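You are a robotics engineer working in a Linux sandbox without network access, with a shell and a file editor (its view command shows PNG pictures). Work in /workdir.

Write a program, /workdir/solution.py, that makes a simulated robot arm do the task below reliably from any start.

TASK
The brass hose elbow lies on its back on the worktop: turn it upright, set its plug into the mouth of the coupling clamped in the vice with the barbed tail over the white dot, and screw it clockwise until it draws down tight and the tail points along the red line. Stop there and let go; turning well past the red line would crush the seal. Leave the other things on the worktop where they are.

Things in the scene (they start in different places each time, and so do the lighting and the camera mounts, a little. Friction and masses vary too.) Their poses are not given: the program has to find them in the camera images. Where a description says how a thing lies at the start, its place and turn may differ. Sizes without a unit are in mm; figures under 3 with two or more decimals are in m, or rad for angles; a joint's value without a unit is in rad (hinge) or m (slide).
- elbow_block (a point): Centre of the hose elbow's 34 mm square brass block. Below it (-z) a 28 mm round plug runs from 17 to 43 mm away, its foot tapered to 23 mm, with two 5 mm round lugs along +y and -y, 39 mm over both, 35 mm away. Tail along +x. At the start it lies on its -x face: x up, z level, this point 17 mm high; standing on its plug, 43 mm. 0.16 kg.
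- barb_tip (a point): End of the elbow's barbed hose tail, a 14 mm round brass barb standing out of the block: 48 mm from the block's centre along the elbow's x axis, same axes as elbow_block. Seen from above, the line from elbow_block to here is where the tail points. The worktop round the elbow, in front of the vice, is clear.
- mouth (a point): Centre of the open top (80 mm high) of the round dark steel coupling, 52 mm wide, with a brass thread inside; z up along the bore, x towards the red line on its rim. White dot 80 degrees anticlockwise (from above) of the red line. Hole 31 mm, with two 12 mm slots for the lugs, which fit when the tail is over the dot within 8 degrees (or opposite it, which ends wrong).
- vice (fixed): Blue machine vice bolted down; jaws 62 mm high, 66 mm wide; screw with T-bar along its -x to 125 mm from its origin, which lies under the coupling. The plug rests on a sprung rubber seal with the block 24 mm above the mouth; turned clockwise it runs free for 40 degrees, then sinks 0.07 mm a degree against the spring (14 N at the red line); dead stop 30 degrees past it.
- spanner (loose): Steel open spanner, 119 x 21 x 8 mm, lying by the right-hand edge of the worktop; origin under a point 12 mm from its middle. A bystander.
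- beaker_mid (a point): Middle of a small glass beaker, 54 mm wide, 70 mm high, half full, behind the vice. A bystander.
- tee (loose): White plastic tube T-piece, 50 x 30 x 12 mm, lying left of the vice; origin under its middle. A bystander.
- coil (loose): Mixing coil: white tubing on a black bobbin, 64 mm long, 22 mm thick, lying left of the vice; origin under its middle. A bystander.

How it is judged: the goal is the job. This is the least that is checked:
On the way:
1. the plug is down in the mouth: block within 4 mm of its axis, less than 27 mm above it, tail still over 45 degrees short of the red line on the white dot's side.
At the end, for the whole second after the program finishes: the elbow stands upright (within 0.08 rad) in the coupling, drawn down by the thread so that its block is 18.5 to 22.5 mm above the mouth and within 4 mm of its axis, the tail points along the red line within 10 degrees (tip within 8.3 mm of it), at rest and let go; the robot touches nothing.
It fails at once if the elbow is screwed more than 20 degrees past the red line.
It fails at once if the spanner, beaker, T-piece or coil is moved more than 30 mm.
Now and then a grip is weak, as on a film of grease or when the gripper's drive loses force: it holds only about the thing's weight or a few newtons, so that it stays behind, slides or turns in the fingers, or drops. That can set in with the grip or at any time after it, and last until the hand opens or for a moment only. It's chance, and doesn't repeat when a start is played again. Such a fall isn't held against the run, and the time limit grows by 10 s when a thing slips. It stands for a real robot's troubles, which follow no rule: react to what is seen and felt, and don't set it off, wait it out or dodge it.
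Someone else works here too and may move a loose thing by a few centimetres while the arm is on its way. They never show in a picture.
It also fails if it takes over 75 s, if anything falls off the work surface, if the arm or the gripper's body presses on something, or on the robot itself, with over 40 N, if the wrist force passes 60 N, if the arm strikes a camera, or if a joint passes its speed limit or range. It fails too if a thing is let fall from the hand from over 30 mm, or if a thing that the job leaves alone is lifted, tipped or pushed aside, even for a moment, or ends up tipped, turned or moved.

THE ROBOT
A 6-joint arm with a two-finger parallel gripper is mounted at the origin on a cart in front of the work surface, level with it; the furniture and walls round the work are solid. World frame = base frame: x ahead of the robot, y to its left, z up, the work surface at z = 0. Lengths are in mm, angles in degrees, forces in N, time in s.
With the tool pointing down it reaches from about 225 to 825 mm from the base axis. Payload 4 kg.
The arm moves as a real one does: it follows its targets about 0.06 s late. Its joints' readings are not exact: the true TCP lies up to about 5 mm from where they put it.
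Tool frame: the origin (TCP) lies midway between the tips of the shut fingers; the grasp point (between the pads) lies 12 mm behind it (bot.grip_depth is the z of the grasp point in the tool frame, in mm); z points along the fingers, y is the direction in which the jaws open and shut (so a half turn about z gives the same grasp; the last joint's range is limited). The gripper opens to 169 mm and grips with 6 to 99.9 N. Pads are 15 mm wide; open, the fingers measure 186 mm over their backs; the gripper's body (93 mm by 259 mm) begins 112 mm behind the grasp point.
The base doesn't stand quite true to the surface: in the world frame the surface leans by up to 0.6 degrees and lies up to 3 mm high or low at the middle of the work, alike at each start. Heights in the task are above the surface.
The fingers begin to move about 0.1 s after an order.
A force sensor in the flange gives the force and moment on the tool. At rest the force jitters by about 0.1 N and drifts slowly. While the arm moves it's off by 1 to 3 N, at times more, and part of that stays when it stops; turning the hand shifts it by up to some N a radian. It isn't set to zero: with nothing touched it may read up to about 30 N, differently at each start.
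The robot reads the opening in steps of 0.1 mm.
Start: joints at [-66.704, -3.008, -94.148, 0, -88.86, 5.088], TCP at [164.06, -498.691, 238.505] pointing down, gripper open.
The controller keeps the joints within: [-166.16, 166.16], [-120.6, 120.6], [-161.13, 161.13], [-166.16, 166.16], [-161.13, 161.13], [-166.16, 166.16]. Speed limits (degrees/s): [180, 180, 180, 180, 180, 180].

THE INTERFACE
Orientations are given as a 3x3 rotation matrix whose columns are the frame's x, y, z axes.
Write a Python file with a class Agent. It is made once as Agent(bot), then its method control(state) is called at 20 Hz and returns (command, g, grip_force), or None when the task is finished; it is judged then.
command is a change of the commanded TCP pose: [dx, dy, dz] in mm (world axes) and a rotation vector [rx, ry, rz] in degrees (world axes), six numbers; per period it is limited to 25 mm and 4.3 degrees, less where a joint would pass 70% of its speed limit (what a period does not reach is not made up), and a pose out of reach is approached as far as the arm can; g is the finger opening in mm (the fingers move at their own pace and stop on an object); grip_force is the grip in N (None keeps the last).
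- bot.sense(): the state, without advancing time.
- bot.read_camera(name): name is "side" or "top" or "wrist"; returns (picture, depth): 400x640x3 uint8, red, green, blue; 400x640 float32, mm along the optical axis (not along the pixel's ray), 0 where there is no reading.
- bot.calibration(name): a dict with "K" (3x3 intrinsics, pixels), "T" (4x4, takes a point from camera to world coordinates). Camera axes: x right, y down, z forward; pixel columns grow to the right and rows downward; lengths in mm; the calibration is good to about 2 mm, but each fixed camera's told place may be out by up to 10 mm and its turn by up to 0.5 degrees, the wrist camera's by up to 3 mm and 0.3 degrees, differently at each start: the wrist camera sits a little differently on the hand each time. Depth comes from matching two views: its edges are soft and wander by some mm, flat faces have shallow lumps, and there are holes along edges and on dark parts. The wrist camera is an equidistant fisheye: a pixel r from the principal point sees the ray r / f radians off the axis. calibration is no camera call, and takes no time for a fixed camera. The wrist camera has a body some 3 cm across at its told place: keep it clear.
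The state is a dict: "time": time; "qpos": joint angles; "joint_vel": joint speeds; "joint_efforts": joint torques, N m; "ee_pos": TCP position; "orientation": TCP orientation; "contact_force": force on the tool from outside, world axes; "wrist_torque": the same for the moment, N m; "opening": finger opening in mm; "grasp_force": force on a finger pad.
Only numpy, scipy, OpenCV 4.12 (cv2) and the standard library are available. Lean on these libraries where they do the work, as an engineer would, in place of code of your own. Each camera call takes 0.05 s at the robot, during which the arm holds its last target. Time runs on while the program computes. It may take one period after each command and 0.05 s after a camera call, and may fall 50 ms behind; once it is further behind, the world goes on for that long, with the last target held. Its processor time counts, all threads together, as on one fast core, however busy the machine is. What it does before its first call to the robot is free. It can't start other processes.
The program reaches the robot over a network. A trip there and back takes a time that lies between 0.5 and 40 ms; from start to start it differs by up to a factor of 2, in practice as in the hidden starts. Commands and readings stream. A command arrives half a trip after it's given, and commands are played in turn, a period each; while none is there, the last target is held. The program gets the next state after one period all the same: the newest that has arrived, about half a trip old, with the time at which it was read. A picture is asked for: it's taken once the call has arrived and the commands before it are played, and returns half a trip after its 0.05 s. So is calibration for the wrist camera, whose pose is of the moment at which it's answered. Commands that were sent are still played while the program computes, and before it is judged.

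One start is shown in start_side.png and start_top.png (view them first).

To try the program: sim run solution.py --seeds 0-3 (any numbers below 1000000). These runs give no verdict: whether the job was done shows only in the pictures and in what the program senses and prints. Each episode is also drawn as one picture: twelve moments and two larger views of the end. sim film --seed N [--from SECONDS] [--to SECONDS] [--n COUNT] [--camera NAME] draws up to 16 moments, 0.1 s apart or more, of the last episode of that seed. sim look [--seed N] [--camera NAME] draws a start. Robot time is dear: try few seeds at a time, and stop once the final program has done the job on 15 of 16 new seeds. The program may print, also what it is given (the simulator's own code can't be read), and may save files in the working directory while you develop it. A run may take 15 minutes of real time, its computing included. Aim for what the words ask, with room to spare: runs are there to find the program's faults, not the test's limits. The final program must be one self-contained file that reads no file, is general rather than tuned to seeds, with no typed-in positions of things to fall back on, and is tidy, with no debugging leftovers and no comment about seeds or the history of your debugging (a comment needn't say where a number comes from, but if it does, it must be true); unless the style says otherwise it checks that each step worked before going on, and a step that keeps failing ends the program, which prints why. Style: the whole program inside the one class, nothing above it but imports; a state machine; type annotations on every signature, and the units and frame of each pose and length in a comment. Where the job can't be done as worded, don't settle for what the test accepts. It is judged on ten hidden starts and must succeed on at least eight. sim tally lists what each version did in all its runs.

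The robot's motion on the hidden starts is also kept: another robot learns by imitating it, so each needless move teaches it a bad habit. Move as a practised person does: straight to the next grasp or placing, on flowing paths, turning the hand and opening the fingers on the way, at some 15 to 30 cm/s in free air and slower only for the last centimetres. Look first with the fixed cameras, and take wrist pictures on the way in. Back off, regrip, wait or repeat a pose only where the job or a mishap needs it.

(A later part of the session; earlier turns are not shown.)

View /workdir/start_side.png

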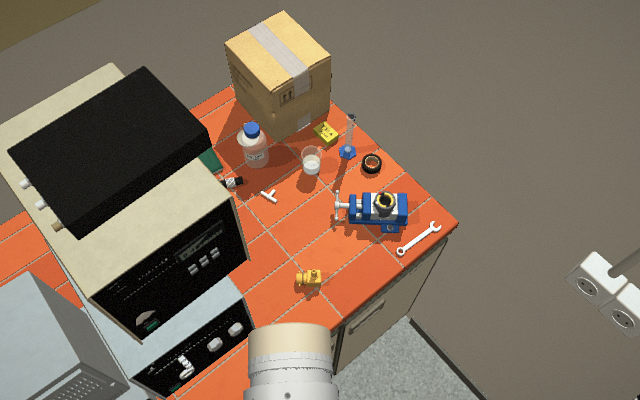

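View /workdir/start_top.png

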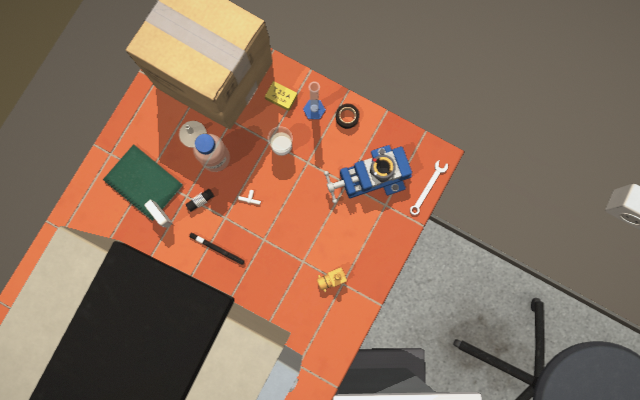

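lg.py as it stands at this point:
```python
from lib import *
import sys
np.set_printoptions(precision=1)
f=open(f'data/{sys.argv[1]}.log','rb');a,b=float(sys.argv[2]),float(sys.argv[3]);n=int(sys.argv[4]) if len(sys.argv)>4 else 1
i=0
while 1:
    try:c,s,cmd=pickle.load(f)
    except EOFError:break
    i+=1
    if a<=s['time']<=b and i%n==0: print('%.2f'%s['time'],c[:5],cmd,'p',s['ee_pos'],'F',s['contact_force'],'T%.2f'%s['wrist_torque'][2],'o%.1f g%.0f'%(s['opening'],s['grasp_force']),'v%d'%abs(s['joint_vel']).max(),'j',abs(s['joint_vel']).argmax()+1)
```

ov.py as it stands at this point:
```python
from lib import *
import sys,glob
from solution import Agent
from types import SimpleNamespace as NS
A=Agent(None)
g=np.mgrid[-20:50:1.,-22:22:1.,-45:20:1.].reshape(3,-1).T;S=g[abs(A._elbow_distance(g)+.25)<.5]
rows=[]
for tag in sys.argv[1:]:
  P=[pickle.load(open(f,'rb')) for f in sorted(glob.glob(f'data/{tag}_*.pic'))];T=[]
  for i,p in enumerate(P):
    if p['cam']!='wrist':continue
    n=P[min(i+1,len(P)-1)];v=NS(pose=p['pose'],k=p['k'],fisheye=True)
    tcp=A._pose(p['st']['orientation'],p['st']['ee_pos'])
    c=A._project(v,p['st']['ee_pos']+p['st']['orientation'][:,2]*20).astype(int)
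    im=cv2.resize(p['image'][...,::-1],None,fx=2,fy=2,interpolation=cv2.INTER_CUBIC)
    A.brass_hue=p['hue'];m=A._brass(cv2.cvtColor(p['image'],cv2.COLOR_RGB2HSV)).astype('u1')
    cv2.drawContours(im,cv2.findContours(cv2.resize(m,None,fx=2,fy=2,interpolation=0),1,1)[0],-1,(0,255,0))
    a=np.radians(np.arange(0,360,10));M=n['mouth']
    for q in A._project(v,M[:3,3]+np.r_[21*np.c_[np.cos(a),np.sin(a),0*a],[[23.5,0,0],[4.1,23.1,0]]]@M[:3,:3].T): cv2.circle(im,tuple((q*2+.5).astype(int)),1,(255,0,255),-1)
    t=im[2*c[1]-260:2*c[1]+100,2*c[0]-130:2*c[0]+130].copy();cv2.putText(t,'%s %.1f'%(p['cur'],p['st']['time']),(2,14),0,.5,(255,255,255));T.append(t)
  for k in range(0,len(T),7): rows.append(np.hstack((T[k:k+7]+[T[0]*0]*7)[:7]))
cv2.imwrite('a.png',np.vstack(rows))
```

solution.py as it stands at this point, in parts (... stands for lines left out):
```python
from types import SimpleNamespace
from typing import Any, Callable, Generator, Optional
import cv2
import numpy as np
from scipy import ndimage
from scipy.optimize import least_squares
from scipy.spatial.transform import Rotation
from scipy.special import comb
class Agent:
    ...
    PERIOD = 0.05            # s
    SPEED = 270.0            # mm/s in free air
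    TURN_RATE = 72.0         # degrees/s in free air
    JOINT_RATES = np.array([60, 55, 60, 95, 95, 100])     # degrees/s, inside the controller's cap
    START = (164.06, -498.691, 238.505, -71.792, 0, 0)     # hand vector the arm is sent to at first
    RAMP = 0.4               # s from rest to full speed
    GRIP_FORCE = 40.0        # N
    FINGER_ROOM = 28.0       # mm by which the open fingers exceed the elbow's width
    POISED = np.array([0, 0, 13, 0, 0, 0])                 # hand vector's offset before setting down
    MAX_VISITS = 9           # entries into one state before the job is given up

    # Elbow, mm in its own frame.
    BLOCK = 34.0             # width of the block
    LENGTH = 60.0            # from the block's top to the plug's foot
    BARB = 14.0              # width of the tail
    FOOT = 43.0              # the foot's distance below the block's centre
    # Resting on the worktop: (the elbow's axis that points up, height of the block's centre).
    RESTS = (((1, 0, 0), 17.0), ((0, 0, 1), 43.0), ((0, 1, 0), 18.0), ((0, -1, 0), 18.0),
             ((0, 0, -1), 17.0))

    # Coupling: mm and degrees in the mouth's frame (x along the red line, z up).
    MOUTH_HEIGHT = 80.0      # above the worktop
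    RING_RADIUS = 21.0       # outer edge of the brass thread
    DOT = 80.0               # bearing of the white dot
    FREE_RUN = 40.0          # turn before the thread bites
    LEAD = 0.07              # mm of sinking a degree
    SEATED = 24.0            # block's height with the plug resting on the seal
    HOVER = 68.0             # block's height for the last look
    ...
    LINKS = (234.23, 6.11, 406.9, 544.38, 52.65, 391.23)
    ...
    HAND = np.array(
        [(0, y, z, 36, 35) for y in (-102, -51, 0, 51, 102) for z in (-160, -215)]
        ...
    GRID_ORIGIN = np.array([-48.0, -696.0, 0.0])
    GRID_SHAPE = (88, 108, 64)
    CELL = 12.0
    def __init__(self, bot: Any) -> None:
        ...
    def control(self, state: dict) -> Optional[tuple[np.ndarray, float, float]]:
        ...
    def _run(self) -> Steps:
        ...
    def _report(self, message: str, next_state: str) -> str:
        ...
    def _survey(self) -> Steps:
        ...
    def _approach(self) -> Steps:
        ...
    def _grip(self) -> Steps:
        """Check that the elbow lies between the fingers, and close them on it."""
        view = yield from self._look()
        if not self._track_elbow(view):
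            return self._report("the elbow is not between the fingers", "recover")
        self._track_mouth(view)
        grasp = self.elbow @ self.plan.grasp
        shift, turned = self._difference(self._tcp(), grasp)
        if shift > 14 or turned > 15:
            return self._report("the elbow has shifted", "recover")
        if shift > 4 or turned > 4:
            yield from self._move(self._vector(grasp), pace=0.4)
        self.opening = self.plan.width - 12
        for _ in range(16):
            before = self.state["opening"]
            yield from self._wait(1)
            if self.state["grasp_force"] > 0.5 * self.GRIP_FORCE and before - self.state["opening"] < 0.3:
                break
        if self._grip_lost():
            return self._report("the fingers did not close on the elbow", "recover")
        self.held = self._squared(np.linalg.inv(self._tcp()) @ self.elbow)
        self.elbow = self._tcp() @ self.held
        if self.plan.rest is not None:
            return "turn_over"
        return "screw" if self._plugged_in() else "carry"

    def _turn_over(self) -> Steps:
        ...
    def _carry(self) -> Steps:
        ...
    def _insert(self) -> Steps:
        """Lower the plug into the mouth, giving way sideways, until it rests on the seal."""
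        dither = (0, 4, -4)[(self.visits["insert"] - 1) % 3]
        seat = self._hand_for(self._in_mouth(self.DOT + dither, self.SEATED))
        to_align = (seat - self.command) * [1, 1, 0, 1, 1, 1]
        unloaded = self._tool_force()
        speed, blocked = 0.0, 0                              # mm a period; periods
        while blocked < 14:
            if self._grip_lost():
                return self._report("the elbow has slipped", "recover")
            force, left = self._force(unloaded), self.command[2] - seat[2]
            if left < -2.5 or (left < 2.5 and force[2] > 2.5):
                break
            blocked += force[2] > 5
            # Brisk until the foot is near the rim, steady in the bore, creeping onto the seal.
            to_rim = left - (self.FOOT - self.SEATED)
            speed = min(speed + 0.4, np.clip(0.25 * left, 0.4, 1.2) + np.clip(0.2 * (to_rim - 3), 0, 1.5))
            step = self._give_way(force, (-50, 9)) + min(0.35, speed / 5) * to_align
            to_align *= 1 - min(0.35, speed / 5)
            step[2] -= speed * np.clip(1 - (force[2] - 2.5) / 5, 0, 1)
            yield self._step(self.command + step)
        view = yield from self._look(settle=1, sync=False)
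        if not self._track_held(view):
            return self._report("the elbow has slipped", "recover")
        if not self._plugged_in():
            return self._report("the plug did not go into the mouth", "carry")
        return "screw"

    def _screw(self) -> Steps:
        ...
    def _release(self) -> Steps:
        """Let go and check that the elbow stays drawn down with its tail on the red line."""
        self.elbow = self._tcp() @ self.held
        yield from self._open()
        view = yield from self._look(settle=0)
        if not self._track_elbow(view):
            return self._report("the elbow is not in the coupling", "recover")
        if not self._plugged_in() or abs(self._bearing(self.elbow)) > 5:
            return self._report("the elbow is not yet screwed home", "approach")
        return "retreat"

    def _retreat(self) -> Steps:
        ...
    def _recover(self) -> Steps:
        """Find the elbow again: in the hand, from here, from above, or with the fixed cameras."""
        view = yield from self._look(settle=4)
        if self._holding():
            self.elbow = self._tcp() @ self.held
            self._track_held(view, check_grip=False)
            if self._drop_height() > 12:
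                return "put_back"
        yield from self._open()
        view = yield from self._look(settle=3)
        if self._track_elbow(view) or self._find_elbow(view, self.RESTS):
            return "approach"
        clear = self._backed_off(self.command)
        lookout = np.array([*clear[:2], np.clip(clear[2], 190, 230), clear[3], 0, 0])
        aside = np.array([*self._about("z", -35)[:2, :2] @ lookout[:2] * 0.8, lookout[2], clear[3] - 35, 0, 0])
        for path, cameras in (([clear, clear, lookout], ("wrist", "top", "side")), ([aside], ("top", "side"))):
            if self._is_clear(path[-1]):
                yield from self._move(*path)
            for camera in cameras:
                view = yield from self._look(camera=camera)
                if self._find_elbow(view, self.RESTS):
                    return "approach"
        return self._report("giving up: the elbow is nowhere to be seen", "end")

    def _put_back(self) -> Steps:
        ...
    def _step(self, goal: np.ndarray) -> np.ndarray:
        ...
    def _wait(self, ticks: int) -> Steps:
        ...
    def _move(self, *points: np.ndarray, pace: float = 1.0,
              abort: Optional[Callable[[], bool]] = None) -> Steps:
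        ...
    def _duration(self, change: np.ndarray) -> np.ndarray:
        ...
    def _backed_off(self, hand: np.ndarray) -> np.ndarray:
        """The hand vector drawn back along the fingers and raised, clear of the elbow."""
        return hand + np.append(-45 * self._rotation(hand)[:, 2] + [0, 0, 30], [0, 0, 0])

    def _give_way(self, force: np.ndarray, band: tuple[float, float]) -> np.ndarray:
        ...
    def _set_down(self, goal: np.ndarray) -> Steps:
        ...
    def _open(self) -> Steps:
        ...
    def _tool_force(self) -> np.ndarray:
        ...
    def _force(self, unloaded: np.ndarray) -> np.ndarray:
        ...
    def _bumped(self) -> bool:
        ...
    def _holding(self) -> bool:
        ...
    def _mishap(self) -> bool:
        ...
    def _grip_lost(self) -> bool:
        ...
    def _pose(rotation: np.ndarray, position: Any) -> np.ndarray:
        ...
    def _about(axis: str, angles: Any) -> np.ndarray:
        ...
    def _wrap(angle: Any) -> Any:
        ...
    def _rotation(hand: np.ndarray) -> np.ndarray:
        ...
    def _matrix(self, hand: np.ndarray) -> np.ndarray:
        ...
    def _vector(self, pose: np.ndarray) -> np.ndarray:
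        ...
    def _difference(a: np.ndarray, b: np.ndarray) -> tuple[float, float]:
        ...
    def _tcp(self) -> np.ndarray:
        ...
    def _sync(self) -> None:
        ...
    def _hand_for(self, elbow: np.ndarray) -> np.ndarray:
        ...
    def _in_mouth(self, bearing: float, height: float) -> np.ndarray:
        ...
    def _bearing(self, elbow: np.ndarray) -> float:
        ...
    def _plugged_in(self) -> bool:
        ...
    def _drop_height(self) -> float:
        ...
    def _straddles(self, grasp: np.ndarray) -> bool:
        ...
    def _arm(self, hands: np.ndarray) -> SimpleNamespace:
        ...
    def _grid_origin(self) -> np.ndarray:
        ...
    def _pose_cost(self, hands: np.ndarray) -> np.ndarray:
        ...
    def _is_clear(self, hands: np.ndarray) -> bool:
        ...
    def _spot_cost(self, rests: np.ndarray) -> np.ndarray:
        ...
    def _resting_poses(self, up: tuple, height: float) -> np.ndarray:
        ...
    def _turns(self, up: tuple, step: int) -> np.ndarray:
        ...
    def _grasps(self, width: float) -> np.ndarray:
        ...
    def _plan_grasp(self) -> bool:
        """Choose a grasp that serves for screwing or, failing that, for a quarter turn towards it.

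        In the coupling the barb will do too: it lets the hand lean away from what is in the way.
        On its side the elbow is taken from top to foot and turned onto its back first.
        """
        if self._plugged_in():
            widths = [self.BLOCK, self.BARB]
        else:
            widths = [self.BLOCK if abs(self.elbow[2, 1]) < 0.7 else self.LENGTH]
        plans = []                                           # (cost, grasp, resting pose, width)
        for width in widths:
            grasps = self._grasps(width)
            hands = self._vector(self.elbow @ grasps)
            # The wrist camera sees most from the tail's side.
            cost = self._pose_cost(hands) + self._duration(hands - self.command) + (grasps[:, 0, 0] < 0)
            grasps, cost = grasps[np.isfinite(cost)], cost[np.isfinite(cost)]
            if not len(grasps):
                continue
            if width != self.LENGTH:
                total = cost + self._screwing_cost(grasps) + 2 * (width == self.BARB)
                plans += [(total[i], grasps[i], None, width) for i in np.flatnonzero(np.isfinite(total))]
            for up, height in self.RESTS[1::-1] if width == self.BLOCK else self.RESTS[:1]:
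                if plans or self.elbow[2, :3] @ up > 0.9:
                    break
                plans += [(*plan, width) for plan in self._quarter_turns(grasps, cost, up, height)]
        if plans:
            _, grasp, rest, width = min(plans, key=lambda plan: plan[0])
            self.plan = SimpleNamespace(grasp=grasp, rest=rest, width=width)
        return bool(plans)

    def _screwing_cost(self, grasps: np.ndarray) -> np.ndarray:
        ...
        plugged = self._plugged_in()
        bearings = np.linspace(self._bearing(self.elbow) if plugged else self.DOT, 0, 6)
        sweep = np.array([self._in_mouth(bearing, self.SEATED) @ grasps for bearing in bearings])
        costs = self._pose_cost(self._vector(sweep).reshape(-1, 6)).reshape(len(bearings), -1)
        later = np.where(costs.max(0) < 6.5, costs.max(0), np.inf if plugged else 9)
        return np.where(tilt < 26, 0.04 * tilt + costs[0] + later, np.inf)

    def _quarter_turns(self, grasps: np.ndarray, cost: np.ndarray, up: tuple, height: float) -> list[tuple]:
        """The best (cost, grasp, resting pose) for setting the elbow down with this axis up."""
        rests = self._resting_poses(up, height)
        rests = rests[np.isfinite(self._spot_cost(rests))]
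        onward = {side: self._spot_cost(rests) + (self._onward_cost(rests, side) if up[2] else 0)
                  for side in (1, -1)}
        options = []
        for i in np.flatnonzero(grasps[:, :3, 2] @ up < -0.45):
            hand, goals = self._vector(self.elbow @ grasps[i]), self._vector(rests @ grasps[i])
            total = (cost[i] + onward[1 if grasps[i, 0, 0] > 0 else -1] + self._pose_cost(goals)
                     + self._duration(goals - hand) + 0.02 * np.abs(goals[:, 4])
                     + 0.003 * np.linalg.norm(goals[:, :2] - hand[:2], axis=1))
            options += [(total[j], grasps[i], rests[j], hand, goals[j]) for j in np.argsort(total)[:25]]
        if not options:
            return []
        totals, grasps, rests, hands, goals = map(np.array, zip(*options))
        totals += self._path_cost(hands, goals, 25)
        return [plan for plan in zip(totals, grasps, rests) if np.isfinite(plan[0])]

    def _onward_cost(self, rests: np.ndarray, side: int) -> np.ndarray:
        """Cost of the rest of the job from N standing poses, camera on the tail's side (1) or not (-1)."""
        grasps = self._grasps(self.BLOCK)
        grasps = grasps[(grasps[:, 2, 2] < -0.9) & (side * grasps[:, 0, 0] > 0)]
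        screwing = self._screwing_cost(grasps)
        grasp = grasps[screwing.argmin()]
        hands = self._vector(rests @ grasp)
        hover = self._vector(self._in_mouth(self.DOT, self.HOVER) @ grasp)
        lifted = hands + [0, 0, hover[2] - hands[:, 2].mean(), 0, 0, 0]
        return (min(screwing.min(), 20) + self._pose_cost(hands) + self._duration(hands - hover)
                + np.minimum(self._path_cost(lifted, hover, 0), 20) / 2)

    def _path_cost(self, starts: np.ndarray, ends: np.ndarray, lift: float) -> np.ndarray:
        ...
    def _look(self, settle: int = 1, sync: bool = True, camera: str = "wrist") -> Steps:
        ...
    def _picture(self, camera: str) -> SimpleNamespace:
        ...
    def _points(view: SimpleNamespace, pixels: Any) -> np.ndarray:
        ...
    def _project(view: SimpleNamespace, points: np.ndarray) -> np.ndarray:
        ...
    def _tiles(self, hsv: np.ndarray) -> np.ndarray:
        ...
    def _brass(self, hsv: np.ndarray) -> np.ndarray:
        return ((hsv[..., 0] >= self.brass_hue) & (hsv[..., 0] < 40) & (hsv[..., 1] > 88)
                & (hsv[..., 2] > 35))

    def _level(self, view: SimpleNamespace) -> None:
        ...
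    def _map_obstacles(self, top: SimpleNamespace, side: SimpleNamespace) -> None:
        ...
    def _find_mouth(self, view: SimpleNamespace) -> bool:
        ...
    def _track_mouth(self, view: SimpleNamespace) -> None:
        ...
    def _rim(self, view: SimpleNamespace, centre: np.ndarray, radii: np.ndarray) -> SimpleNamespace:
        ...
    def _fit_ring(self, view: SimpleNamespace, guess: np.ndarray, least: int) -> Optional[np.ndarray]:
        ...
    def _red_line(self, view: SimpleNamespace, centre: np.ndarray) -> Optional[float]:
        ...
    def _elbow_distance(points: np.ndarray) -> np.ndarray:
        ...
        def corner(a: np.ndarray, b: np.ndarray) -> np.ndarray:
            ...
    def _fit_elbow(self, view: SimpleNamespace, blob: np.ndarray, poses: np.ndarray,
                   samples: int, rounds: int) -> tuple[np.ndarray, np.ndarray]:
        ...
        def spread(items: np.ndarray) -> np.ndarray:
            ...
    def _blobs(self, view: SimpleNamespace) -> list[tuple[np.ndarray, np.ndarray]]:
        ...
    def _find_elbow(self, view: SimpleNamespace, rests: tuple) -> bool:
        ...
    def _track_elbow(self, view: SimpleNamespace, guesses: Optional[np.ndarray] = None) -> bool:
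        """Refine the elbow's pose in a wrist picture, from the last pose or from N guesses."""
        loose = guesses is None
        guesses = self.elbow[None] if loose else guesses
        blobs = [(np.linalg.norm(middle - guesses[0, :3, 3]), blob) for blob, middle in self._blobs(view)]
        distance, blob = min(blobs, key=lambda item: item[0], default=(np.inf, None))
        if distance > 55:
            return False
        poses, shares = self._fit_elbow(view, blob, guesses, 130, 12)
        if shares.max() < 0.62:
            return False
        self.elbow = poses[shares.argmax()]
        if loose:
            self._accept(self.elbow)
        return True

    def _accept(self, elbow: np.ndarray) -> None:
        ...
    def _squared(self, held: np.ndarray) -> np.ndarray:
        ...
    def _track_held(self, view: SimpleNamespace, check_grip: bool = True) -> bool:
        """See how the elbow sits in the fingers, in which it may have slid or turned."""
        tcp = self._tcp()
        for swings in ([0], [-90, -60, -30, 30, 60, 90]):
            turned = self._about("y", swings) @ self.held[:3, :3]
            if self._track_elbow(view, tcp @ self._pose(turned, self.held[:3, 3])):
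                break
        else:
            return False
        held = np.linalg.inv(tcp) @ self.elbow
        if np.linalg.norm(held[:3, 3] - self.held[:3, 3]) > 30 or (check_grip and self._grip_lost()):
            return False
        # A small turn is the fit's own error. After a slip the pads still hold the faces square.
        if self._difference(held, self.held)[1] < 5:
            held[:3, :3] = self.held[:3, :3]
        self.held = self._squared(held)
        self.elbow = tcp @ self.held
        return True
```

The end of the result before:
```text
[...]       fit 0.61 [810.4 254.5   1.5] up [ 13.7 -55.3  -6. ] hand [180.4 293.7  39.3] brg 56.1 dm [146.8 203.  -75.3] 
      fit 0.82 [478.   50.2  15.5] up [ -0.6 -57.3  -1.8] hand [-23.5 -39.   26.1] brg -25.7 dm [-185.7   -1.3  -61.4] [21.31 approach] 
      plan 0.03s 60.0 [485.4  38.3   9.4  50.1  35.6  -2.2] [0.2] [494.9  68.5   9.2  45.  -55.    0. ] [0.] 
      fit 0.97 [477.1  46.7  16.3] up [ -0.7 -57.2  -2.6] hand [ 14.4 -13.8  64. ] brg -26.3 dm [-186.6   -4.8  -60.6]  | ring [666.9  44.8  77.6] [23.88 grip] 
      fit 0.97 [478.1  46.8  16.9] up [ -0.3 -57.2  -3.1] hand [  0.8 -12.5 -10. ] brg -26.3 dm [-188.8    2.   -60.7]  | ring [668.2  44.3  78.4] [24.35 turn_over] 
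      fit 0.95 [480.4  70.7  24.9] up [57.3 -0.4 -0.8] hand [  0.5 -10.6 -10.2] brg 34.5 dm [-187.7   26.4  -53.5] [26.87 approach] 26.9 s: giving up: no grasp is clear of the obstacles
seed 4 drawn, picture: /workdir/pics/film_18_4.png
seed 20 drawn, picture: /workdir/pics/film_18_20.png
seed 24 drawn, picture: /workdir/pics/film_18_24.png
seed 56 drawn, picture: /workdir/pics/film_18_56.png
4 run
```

```bash
cd /workdir; python3 lg.py r3819_2101 13.9 16.4 2;  python3 lg.py r3797_2062 15.4 16; python3 ov.py r3819_2101 r3918_2138
```

View /workdir/a.png

```text
14.03 screw [646.9  62.5  93.5 121.9  -0.    0. ] p [646.9  62.2  94.2] F [ 0.6 -3.1  8.1] T0.02 o33.8 g40 v16 j 6
14.13 screw [647.1  62.6  93.5 115.7  -0.    0. ] p [647.2  62.   94. ] F [ 1.4 -3.3  7.9] T0.05 o33.8 g40 v51 j 6
14.23 screw [647.3  62.7  93.5 111.1  -0.    0. ] p [647.6  61.9  93.9] F [ 2.2 -2.1  7.8] T0.04 o33.8 g40 v59 j 6
14.33 screw [647.3  62.7  93.5 110.4  -0.    0. ] p [648.   62.   93.7] F [ 2.5 -1.9  9. ] T0.05 o33.8 g40 v36 j 6
14.43 relea [647.3  62.7  93.5 110.4  -0.    0. ] p [648.1  62.   93.7] F [ 2.3 -2.3  9.5] T0.07 o33.8 g40 v4 j 6
14.53 relea [647.3  62.7  93.5 110.4  -0.    0. ] p [648.1  62.1  93.6] F [ 2.  -2.4 10.1] T0.06 o33.8 g40 v0 j 6
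14.63 appro [647.3  62.7  93.5 110.4  -0.   -0. ] p [647.6  61.9  92.9] F [ 1.8 -3.1  4.7] T0.06 o43.9 g0 v1 j 5
14.81 appro [647.   63.8  93.6 110.4  -0.   -0.8] p [647.   62.   92.5] F [ 2.4 -2.7  4.8] T0.04 o61.5 g0 v0 j 2
14.91 appro [645.9  67.3  93.7 110.6  -0.   -3.2] p [647.9  62.9  91.9] F [ 3.4 -3.2  5.1] T0.04 o61.9 g0 v17 j 5
15.01 appro [644.   73.1  94.  110.8  -0.   -7.4] p [647.5  65.9  91.7] F [ 2.4 -2.3  5. ] T0.02 o62.0 g0 v33 j 5
15.11 appro [641.8  79.9  94.3 111.1  -0.  -12.1] p [644.5  71.   92.1] F [ 1.6 -3.4  5.1] T0.04 o62.0 g0 v49 j 5
15.21 appro [639.8  86.1  94.5 111.4  -0.  -16.4] p [642.2  77.8  92.8] F [ 2.6 -4.5  5.9] T0.02 o62.0 g0 v55 j 5
15.31 appro [638.6  89.9  94.7 111.6  -0.  -19.1] p [639.7  84.3  93.4] F [ 1.5 -3.8  5.5] T0.01 o62.0 g0 v46 j 5
15.41 appro [638.2  91.1  94.8 111.6  -0.  -20. ] p [637.6  89.6  93.6] F [ 1.7 -3.5  4.4] T0.01 o62.0 g0 v26 j 5
15.51 grip [638.2  91.2  94.8 111.6   0.  -20. ] p [636.9  92.7  93.8] F [ 1.4 -3.1  4.7] T0.02 o62.0 g0 v7 j 5
15.68 grip [638.2  91.2  94.8 111.6   0.  -20. ] p [638.1  91.9  94.2] F [ 1.8 -3.   4.8] T0.01 o62.0 g0 v0 j 1
15.78 grip [638.2  91.2  94.8 111.6   0.  -20. ] p [638.3  91.   94.4] F [ 1.7 -3.3  5.2] T0.01 o60.2 g0 v0 j 2
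15.88 grip [638.2  91.2  94.8 111.6   0.  -20. ] p [638.2  90.9  94.5] F [ 1.6 -3.5  5.2] T0.00 o40.6 g0 v0 j 2
15.98 grip [638.2  91.2  94.8 111.6   0.  -20. ] p [638.2  91.   94.6] F [ 1.5 -3.6  5. ] T0.01 o16.0 g0 v1 j 5
16.08 recov [638.2  91.2  94.8 111.6   0.  -20. ] p [638.5  91.   94.9] F [ 1.7 -3.4  5.2] T-0.00 o11.3 g40 v0 j 2
16.18 recov [638.2  91.2  94.8 111.6   0.  -20. ] p [638.5  91.   94.9] F [ 1.9 -3.4  5.1] T0.00 o11.3 g40 v0 j 3
16.28 put_b [638.2  91.2  94.8 111.6  -0.  -20. ] p [638.5  91.   94.9] F [ 2.1 -3.4  4.9] T0.01 o11.3 g40 v0 j 3
15.50 grip [650.8  80.9  93.4 119.4   0.  -20. ] p [650.9  81.6  93.1] F [ 5.9  6.6 10.9] T-0.08 o62.0 g0 v0 j 1
15.55 grip [650.8  80.9  93.4 119.4   0.  -20. ] p [650.9  81.4  93. ] F [ 5.9  6.7 11.1] T-0.08 o62.0 g0 v0 j 1
15.60 grip [650.8  80.9  93.4 119.4   0.  -20. ] p [650.9  81.2  93.1] F [ 5.8  6.5 11. ] T-0.08 o59.1 g0 v0 j 1
15.65 grip [650.8  80.9  93.4 119.4   0.  -20. ] p [650.9  81.1  93.1] F [ 5.5  6.8 10.7] T-0.08 o50.0 g0 v0 j 2
15.70 grip [650.8  80.9  93.4 119.4   0.  -20. ] p [650.9  81.   93.2] F [ 5.6  6.7 10.9] T-0.09 o38.6 g0 v0 j 2
15.75 grip [650.8  80.9  93.4 119.4   0.  -20. ] p [650.8  81.   93.2] F [ 5.3  7.  11.1] T-0.08 o26.4 g0 v0 j 3
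15.80 grip [650.8  80.9  93.4 119.4   0.  -20. ] p [650.8  80.9  93.3] F [ 5.8  7.  10.9] T-0.08 o13.9 g0 v0 j 2
15.85 grip [650.8  80.9  93.4 119.4   0.  -20. ] p [650.8  80.9  93.3] F [ 5.3  6.8 10.4] T-0.07 o11.3 g40 v2 j 6
15.90 recov [650.8  80.9  93.4 119.4   0.  -20. ] p [650.7  80.8  93.3] F [ 5.3  6.8 10.4] T-0.07 o11.3 g40 v0 j 6
15.95 recov [650.8  80.9  93.4 119.4   0.  -20. ] p [650.7  80.8  93.3] F [ 5.4  6.7 10.6] T-0.07 o11.3 g40 v0 j 6
16.00 recov [650.8  80.9  93.4 119.4   0.  -20. ] p [650.7  80.8  93.3] F [ 5.5  6.9 10.4] T-0.08 o11.3 g40 v0 j 6
```

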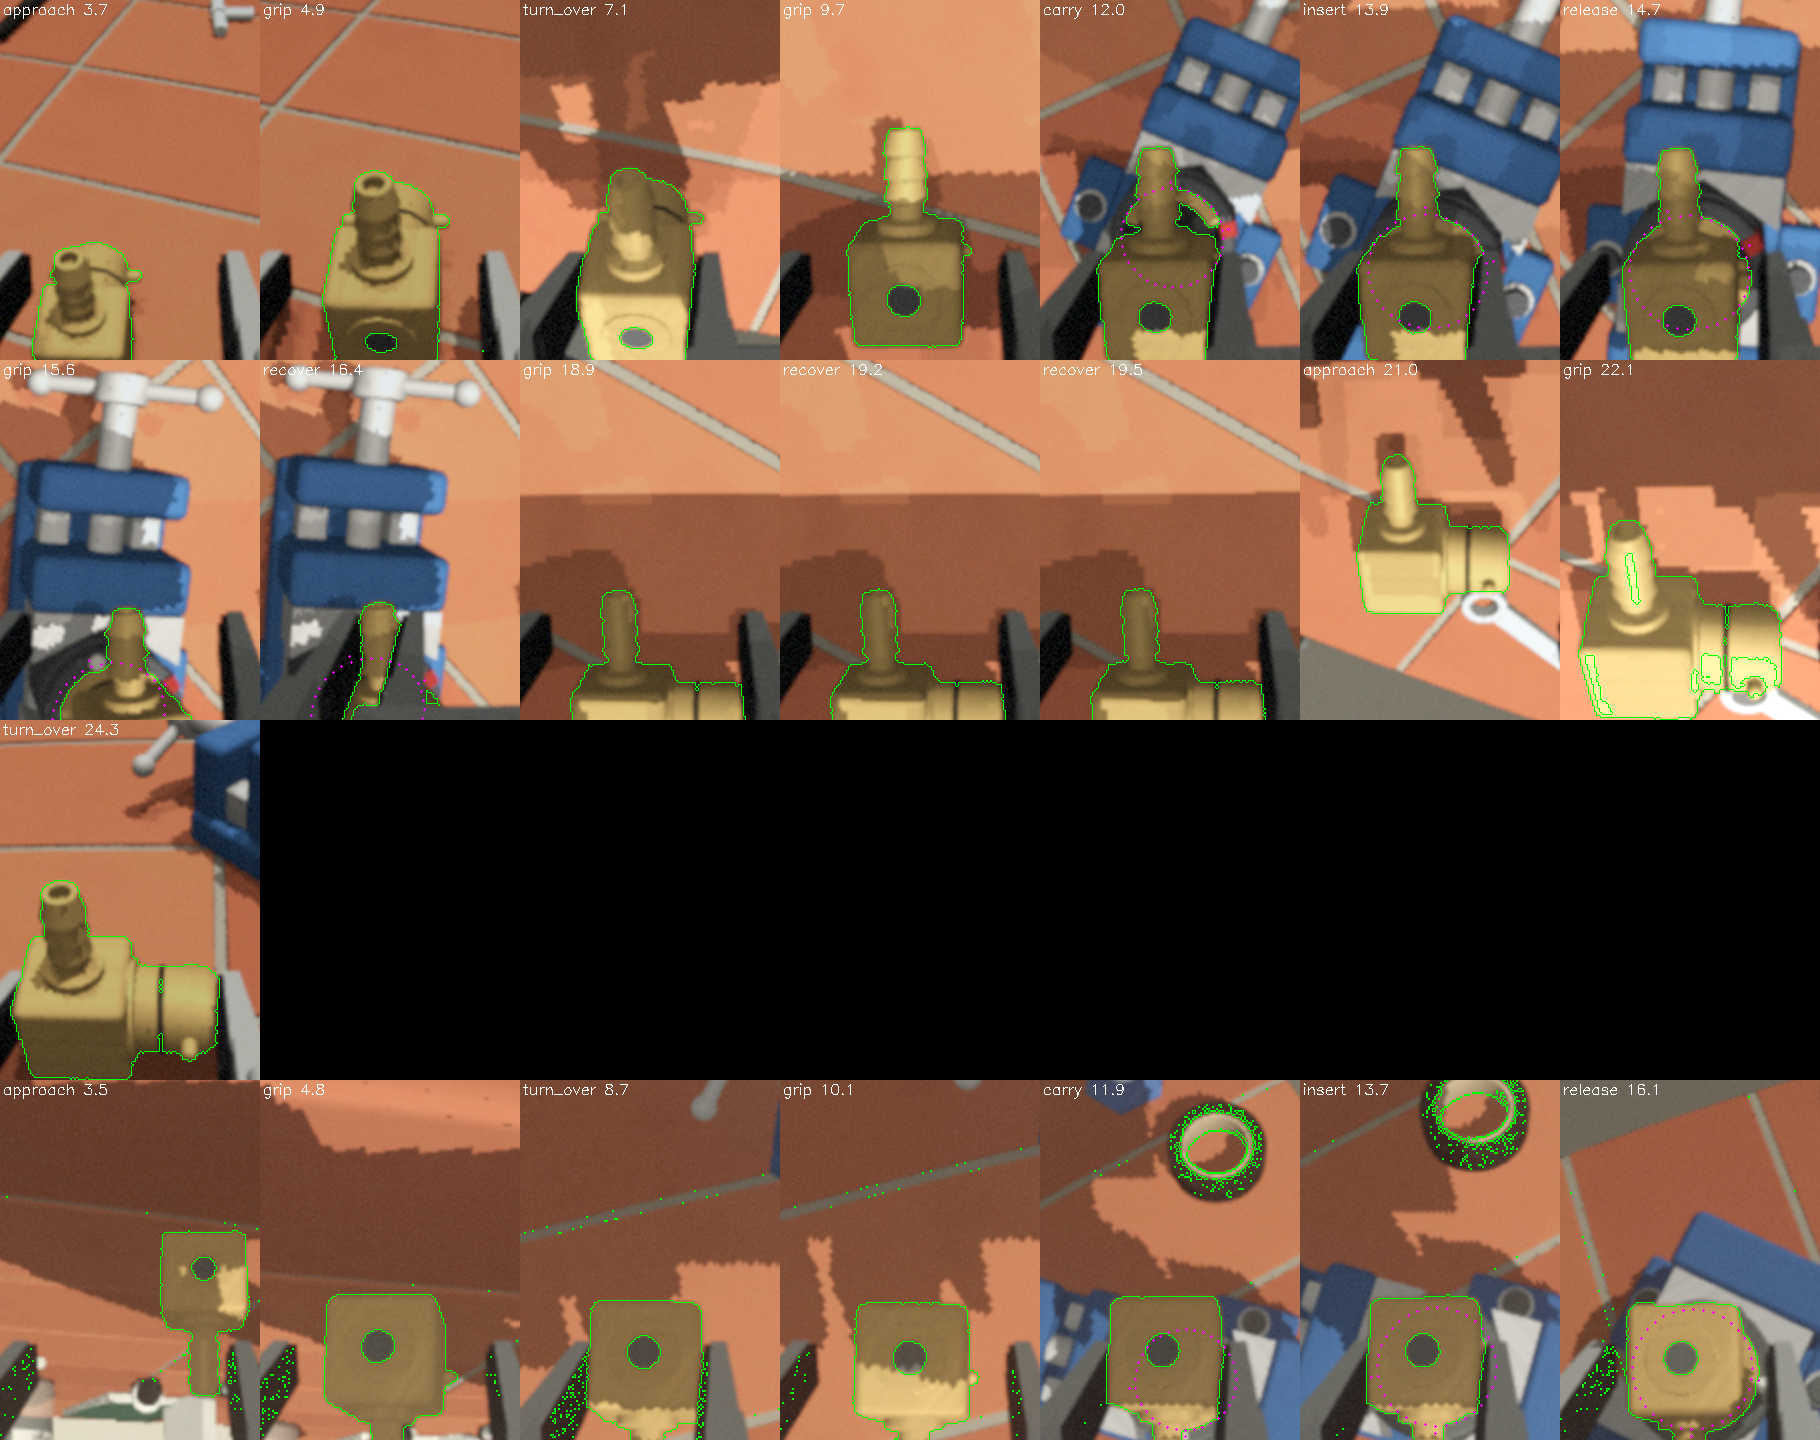

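```bash
cd /workdir; python3 - <<'E'
s=open('solution.py').read()
def R(a,b):
    global s
    assert s.count(a)==1,(s.count(a),a)
    s=s.replace(a,b)
def S(a,b,new):
    global s
    i=s.index(a);j=s.index(b,i);s=s[:i]+new+s[j:]
R("BARB = 14.0              # width of the tail","BARB = 11.5              # width to which the pads close on the tail")
R("self.opening = self.plan.width - 12","self.opening = self.plan.width - 10")
R("hsv[..., 2] > 35","hsv[..., 2] > 52")
R("-45 * self._rotation(hand)[:, 2] + [0, 0, 30]","-50 * self._rotation(hand)[:, 2] + [0, 0, 36]")
S("        shift, turned = self._difference(self._tcp(), grasp)","        self.opening = self.plan.width - 10",'''        shift, turned = self._difference(self._tcp(), grasp)
        if shift > 14 or turned > 15:
            return self._report("the elbow has shifted", "recover")
        offset = (grasp[:3, 3] - self.state["ee_pos"]) @ self.state["orientation"]     # mm, tool frame
        if turned > 5 or np.any(np.abs(offset) > [6, 4, 5]):
            yield from self._move(self._vector(grasp), pace=0.4)
''')
R('''        if self._grip_lost():
            return self._report("the fingers did not close on the elbow", "recover")
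        self.held = self._squared(np.linalg.inv(self._tcp()) @ self.elbow)
        self.elbow = self._tcp() @ self.held
''','''        self.held = self._squared(np.linalg.inv(self._tcp()) @ self.elbow)
        self.elbow = self._tcp() @ self.held
        if self._grip_lost():
            yield from self._open()
            return self._report("the fingers did not close on the elbow", "recover")
''')
R('''            for up, height in self.RESTS[1::-1] if width == self.BLOCK else self.RESTS[:1]:
                if plans or self.elbow[2, :3] @ up > 0.9:
                    break
                plans += [(*plan, width) for plan in self._quarter_turns(grasps, cost, up, height)]
''','''            # Failing a better face, the elbow is moved to where the hand has more room.
            as_it_lies = max(self.RESTS, key=lambda rest: self.elbow[2, :3] @ rest[0])
            for up, height in (self.RESTS[1], self.RESTS[0], as_it_lies):
                if not plans and not self._plugged_in():
                    plans += [(*plan, width) for plan in self._set_downs(grasps, cost, up, height)]
''')
R("def _quarter_turns(","def _set_downs(")
R('''        onward = {side: self._spot_cost(rests) + (self._onward_cost(rests, side) if up[2] else 0)
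                  for side in (1, -1)}
''','''        if not len(rests):
            return []
        onward = {side: self._spot_cost(rests) + (
            self._carrying_cost(rests, side) if up == (0, 0, 1) else self._turning_cost(rests, up))
            for side in (1, -1)}
''')
R('''    def _onward_cost(''','''    def _turning_cost(self, rests: np.ndarray, up: tuple) -> np.ndarray:
        """Cost of the best grasp for the next quarter turn from N poses with this axis up."""
        grasps = self._grasps(self.LENGTH if up[1] else self.BLOCK)
        next_up = (0, 0, 1) if up[0] else (1, 0, 0)
        grasps = grasps[(grasps[:, :3, 2] @ up < -0.6) & (grasps[:, :3, 2] @ next_up < -0.6)]
        hands = self._vector(rests @ grasps[:, None]).reshape(-1, 6)
        return self._pose_cost(hands).reshape(len(grasps), -1).min(0)

    def _carrying_cost(''')
R('''        loose = guesses is None
        guesses = self.elbow[None] if loose else guesses
        blobs = [(np.linalg.norm(middle - guesses[0, :3, 3]), blob) for blob, middle in self._blobs(view)]
        distance, blob = min(blobs, key=lambda item: item[0], default=(np.inf, None))
        if distance > 55:
            return False
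        poses, shares = self._fit_elbow(view, blob, guesses, 130, 12)
        if shares.max() < 0.62:
            return False
''','''        loose = guesses is None
        guesses = self.elbow[None] if loose else guesses
        blobs = [(np.linalg.norm(middle - guesses[0, :3, 3]), blob, middle) for blob, middle in self._blobs(view)]
        distance, blob, middle = min(blobs, key=lambda item: item[0], default=(np.inf, None, None))
        if distance > 75:
            return False
        poses, shares = self._fit_elbow(view, blob, guesses, 130, 12)
        if shares.max() < 0.85:
            sight = (middle - view.pose[:3, 3]) / np.linalg.norm(middle - view.pose[:3, 3])
            moved = self._pose(guesses[:, :3, :3], middle + 14 * sight)
            poses, shares = map(np.concatenate, zip((poses, shares), self._fit_elbow(view, blob, moved, 130, 12)))
        if shares.max() < 0.7:
            return False
''')
R("        self.elbow = poses[shares.argmax()]\n        if loose:","        self.elbow = poses[shares.argmax()]\n        if loose:")
R('''        tcp = self._tcp()
        for swings''','''        tcp = self._tcp()
        self.elbow = tcp @ self.held
        for swings''')
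R('''            self.elbow = self._tcp() @ self.held
            self._track_held(view, check_grip=False)
''','''            self._track_held(view, check_grip=False)
''')
open('solution.py','w').write(s)
E
python3 dev.py; sim run dbg.py --seeds 4,24,56,28
```

```text
seed 4: ran (19.27 s, 0.35 s of it while the program computed)
  peaks (forces smoothed over 0.04 s; joint_speed as a share of its limit): {'wrist_N': 6.0, 'joint_speed': 0.57}
  printed:
    [0.00 survey] tag r3860_2075
     | ring [639.5  67.6  80. ]  | ring [635.3  69.9  80. ] 
      fit 1.00 [513.3  93.5  17. ] up [57.3 -0.  -0. ] hand [-452.1 -514.8  222.2] brg 169.3 dm [-122.    23.6  -63. ] [0.12 approach] 
      plan 0.09s 34.0 [514.4 100.4  15.   81.1 -60.   -0. ] [0.2] [512.3  91.8  36.1  60.   30.   -0. ] [0.] 
      fit 0.97 [521.9  96.   20.9] up [57.3  0.5 -0.4] hand [-26.5  10.   60.9] brg -89.9 dm [-113.5   26.1  -59.1]  | ring [644.4  72.8  83.7] [4.58 grip] 
      fit 0.96 [521.6  95.4  20.1] up [57.3  1.2 -1.1] hand [-3.1  0.1 -7.8] brg -94.6 dm [-122.8   22.6  -63.6]  | ring [644.3  72.1  82.7] [5.04 turn_over] 
      fit 0.96 [510.2  89.7  55.4] up [-6.4  0.1 56.9] hand [-7.2  0.7 -5.2] brg 15.8 dm [-134.1   17.6  -27.3] [8.06 approach] 
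      plan 0.00s 34.0 [514.5  95.3  34.   60.3   0.    0.1] [0.] [643.2  73.8  98.7 122.7  -0.   -0. ] [0.  6.7 inf] [8.81 grip] 
      fit 0.97 [514.9  95.7  41.3] up [-1.7  1.2 57.3] hand [ 1.4  0.3 -7. ] brg 17.9 dm [-129.3   23.6  -41.5]  | ring [641.3  68.5  76.8] [9.27 carry] 
      fit 0.94 [640.5  70.3 144.9] up [-1.9  1.4 57.2] hand [ 0.9  0.7 -7.1] brg 79.6 dm [-0.7  1.8 68.1]  | ring [640.   69.8  78.2] [10.98 insert] 
      fit 0.95 [640.   69.8 101.5] up [-2.   1.7 57.2] hand [ 1.   0.6 -7. ] brg 79.7 dm [-0.  -0.  23.3] [12.95 screw] [13.75 release] 
      fit 0.95 [641.3  69.4 101.6] up [-1.1  1.8 57.3] hand [ 1.1  2.  -8.7] brg 51.3 dm [ 1.3 -0.4 23.4] 14.0 s: the elbow is not yet screwed home
    [14.02 approach] 
      plan 0.00s 11.5 [641.7 102.5  94.   94.   -0.  -20. ] [0.] [624.5  99.   94.6 122.7  -0.  -20. ] [0. 0. 0.] [14.82 grip] 
      fit 0.90 [642.3  66.7 101.7] up [-1.4 -2.  57.2] hand [-37.3   1.7  -8.5] brg 50.9 dm [ 2.3 -3.1 23.6] [15.38 screw] [16.73 release] 
      fit 0.91 [641.6  65.3 100. ] up [-0.8 -1.7 57.3] hand [-35.    0.6  -9.2] brg 1.7 dm [ 1.6 -4.4 21.8] [17.10 retreat] 17.9 s: the elbow is screwed in with its tail on the red line
seed 24: ran (20.1 s, 0.46 s of it while the program computed)
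  peaks (forces smoothed over 0.04 s; joint_speed as a share of its limit): {'wrist_N': 5.3, 'joint_speed': 0.5}; upsets: ['elbow was moved 35 mm at 2.6 s']
  printed:
    [0.00 survey] tag r3819_2101
     | ring [659.8  50.9  80. ]  | ring [648.7  69.8  80. ] 
      fit 0.99 [500.5 105.1  17. ] up [57.3 -0.   0. ] hand [-467.  -506.2  222.2] brg 105.8 dm [-148.2   35.2  -63. ] [0.14 approach] 
      plan 0.08s 34.0 [501.9 111.8  15.   77.9 -60.    0. ] [0.] [491.5  58.1  36.1  75.   30.   -0. ] [0.] 
      fit 0.48 [480.8  88.5  24.6] up [ 56.4  -1.3 -10.1] hand [-35.3 -13.8  38.4] brg 171.8 dm [-167.9   18.6  -55.4] 
      fit 0.87 [473.9  84.8  22.3] up [57.3  1.1  0.1] hand [-39.7 -19.8  35.2] brg -55.8 dm [-174.8   15.   -57.7]  | ring [653.6  63.1  85.2] 
      plan 0.08s 34.0 [475.3  91.6  20.3  78.4 -60.   -0. ] [0.] [496.4  51.3  41.3  75.   30.   -0. ] [0.] [4.73 grip] 
      fit 0.98 [473.8  83.8  21.9] up [57.3  0.9 -0.9] hand [-2.9  0.4 -8.2] brg -106.1 dm [-179.8   20.8  -63.3]  | ring [654.1  62.5  84.3] [5.22 turn_over] 
      fit 0.91 [492.8  51.6  61.1] up [-4.9  0.5 57.1] hand [-5.7 -1.8 -6.9] brg 26.6 dm [-161.4  -10.9  -23.2] [8.75 approach] 
      plan 0.00s 34.0 [497.4  55.3  33.9  75.   -0.    0. ] [0.] [652.9  64.1 100.3 127.1  -0.   -0. ] [ 0. inf inf] [9.50 grip] 
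      fit 0.97 [498.4  56.2  42. ] up [-1.   1.6 57.3] hand [ 2.4  1.2 -8.8] brg 28.6 dm [-155.8   -6.3  -42.3]  | ring [651.4  61.1  77.3] [9.98 carry] 
      fit 0.91 [648.2  60.5 146.1] up [-1.8  2.  57.2] hand [ 1.1 -1.5 -8.6] brg 79.9 dm [-3.2 -0.6 68.8]  | ring [647.4  59.3  79.1] [11.62 insert] 
      fit 0.93 [646.8  59.5 102. ] up [-2.1  1.7 57.2] hand [ 1.7 -1.9 -8.5] brg 79.0 dm [-0.6  0.1 22.9] [13.65 screw] [14.15 release] 
      fit 0.95 [648.4  60.  102.5] up [-1.1  2.1 57.2] hand [  1.2   0.1 -10.4] brg 68.1 dm [ 1.   0.6 23.4] 14.4 s: the elbow is not yet screwed home
    [14.43 approach] 
      plan 0.01s 11.5 [636.8  91.   95.  115.2   0.  -20. ] [0.] [629.6  87.3  95.6 127.1  -0.  -20. ] [0.  0.  0.1] [15.22 grip] 
      fit 0.89 [650.1  57.8 101.3] up [-0.9 -0.  57.3] hand [-36.9   0.9  -7.7] brg 68.3 dm [ 2.8 -1.5 22.2] [15.80 screw] [17.55 release] 
      fit 0.92 [650.4  59.2  99.5] up [-0.5 -1.6 57.3] hand [-32.9   0.8  -8. ] brg 3.6 dm [ 3.1 -0.2 20.4] [17.93 retreat] 18.8 s: the elbow is screwed in with its tail on the red line
seed 56: ran (19.37 s, 0.34 s of it while the program computed)
  peaks (forces smoothed over 0.04 s; joint_speed as a share of its limit): {'wrist_N': 7.66, 'joint_speed': 0.52}
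  printed:
    [0.00 survey] tag r3797_2062
     | ring [673.6  42.4  80. ]  | ring [674.6  38.5  80. ] 
      fit 0.99 [519.2  11.4  17. ] up [57.3  0.  -0. ] hand [-372.3 -494.7  221.8] brg -172.2 dm [-155.4  -27.   -63. ] [0.13 approach] 
      plan 0.08s 34.0 [520.6  17.8  14.4  77.5 -55.   -0. ] [0.2] [527.3  21.5  36.4  75.   35.   -0. ] [0.1] 
      fit 0.97 [515.3  26.9  21.4] up [57.3 -0.3 -1.1] hand [-18.4  -5.4  71.7] brg 164.0 dm [-159.3  -11.5  -58.6]  | ring [672.4  54.1  84.1] [4.38 grip] 
      fit 0.97 [514.9  25.4  20.7] up [57.3 -0.6 -1.2] hand [-3.  -0.1 -7.7] brg 154.8 dm [-157.5  -28.7  -63.4]  | ring [672.1  52.7  83.4] [4.86 turn_over] 
      fit 0.93 [528.5  24.5  53.8] up [ 0.9 -0.4 57.3] hand [-2.2  1.9 -6.5] brg -1.3 dm [-143.6  -28.2  -29.7] [7.78 approach] 
      plan 0.00s 34.0 [528.6  25.9  33.5  75.    0.   -0. ] [0.] [670.3  53.4  99.4 157.1  -0.   -0. ] [0.  3.7 inf] [8.68 grip] 
      fit 0.98 [529.   28.4  41.2] up [-0.4  0.6 57.3] hand [ 3.5  0.4 -8.4] brg -1.9 dm [-143.1  -24.2  -42.3]  | ring [668.4  49.5  77. ] [9.15 carry] 
      fit 0.90 [668.2  52.4 145.7] up [-1.4 -0.2 57.3] hand [ 2.8  2.  -8.1] brg 81.0 dm [-0.2  2.9 68.7]  | ring [663.9  51.7  77.3] [11.12 insert] 
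      fit 0.95 [663.3  51.6 100.9] up [-1.1 -0.  57.3] hand [ 3.3  1.5 -8.1] brg 80.3 dm [-0.6 -0.2 23.6] [13.09 screw] [14.09 release] 
      fit 0.98 [665.   52.4 101.2] up [-1.2  1.  57.3] hand [  3.4   2.8 -10.8] brg 43.2 dm [ 1.1  0.7 23.9] 14.4 s: the elbow is not yet screwed home
    [14.36 approach] 
      plan 0.01s 11.5 [650.7  82.3  93.7 120.3  -0.  -20. ] [0.] [634.6  67.1  93.8 157.1  -0.  -20. ] [inf 0.  0.1] [15.11 grip] 
      fit 0.89 [667.1  51.  101.6] up [-1.4 -0.  57.3] hand [-35.4   1.5  -8.1] brg 42.5 dm [ 3.2 -0.7 24.2] [15.68 screw] [16.83 release] 
      fit 0.89 [667.7  48.6  99.4] up [-1.4 -1.2 57.3] hand [-36.7   2.   -8.3] brg 3.2 dm [ 3.8 -3.2 22.1] [17.20 retreat] 18.1 s: the elbow is screwed in with its tail on the red line
seed 28: ran (20.05 s, 0.44 s of it while the program computed)
  peaks (forces smoothed over 0.04 s; joint_speed as a share of its limit): {'wrist_N': 11.3, 'joint_speed': 0.56}
  printed:
    [0.00 survey] tag r3546_2069
     | ring [657.4  88.4  80. ]  | ring [662.9  95.9  80. ] 
      fit 1.00 [439.5  78.5  17. ] up [57.3 -0.  -0. ] hand [-460.9 -440.   222. ] brg 100.9 dm [-223.4  -17.3  -63. ] [0.13 approach] 
      plan 0.08s 34.0 [440.3  85.4  15.  -95.9  60.   -0. ] [0.] [494.   60.   36.1  -0.  -30.   -0. ] [0.] 
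      fit 0.97 [438.7  71.6  19.2] up [57.3  0.5  0.2] hand [34.4 -1.  53.6] brg -96.2 dm [-224.2  -24.3  -60.8] [4.28 grip] 
      fit 0.93 [438.8  71.   19.4] up [57.3  0.3  0.1] hand [ 2.1 -0.4 -8.3] brg -105.9 dm [-224.1  -24.9  -60.6] [4.75 turn_over] 
      fit 0.41 [447.5  71.3  33.6] up [52.2  4.2 23.3] hand [16.   5.2  6.7] brg -27.2 dm [-215.4  -24.6  -46.4] 
      fit 0.96 [448.1  67.9  20. ] up [57.3 -0.2  1.3] hand [27.9  5.3 14.1] brg -11.6 dm [-214.8  -28.   -60. ] 5.4 s: the elbow has slipped
    [5.42 recover] 
      fit 0.98 [448.5  66.8  18.1] up [57.3  0.5 -0.8] hand [26.   2.2 16.3] brg -163.8 dm [-214.4  -29.   -61.9] [6.16 approach] 
      plan 0.08s 34.0 [447.6  72.9  15.  -81.   50.    0. ] [0.1] [531.   60.8  36.9  15.  -40.   -0. ] [0.] [6.71 grip] 
      fit 0.95 [449.4  67.3  19.1] up [57.3  0.4 -0.5] hand [ 0.2 -1.4 -7.5] brg -151.9 dm [-213.5  -28.5  -60.9] [7.18 turn_over] 
      fit 0.92 [529.5  61.1  58.8] up [-3.1 -0.5 57.2] hand [ 2.  -0.1 -7.2] brg 80.6 dm [-133.4  -34.8  -21.2] [10.90 approach] 
      plan 0.00s 34.0 [528.8  60.1  33.6  15.  -15.1  -0. ] [0.] [663.   95.9  96.3  14.6 -15.   -0. ] [0. 0. 0.] [11.70 grip] 
      fit 0.95 [530.2  60.5  41.5] up [-0.6 -0.3 57.3] hand [ 5.   0.3 -8.6] brg 80.3 dm [-132.7  -35.3  -38.5]  | ring [661.4  84.9  77.3] [12.18 carry] 
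      fit 0.91 [661.2  84.7 145.9] up [-0.2  0.9 57.3] hand [ 4.   0.1 -7.6] brg 79.4 dm [-0.2 -0.2 68.7]  | ring None [13.59 insert] 
      fit 0.90 [661.5  85.  101.2] up [ 0.3  0.1 57.3] hand [ 4.1  0.  -7.7] brg 79.3 dm [ 0.1  0.1 24. ] [15.51 screw] [17.61 release] 
      fit 0.83 [659.   82.1  99.9] up [-0.8  5.9 57. ] hand [ 4.9 -0.9 -9.7] brg -0.0 dm [-2.4 -2.8 22.6] 
      fit 0.83 [658.9  82.1  99.9] up [-0.8  6.  57. ] hand [ 4.9 -0.9 -9.7] brg -0.1 dm [-2.5 -2.8 22.6] [17.88 retreat] 18.7 s: the elbow is screwed in with its tail on the red line
seed 4 drawn, picture: /workdir/pics/film_22_4.png
seed 24 drawn, picture: /workdir/pics/film_22_24.png
seed 28 drawn, picture: /workdir/pics/film_22_28.png
seed 56 drawn, picture: /workdir/pics/film_22_56.png
4 run
```

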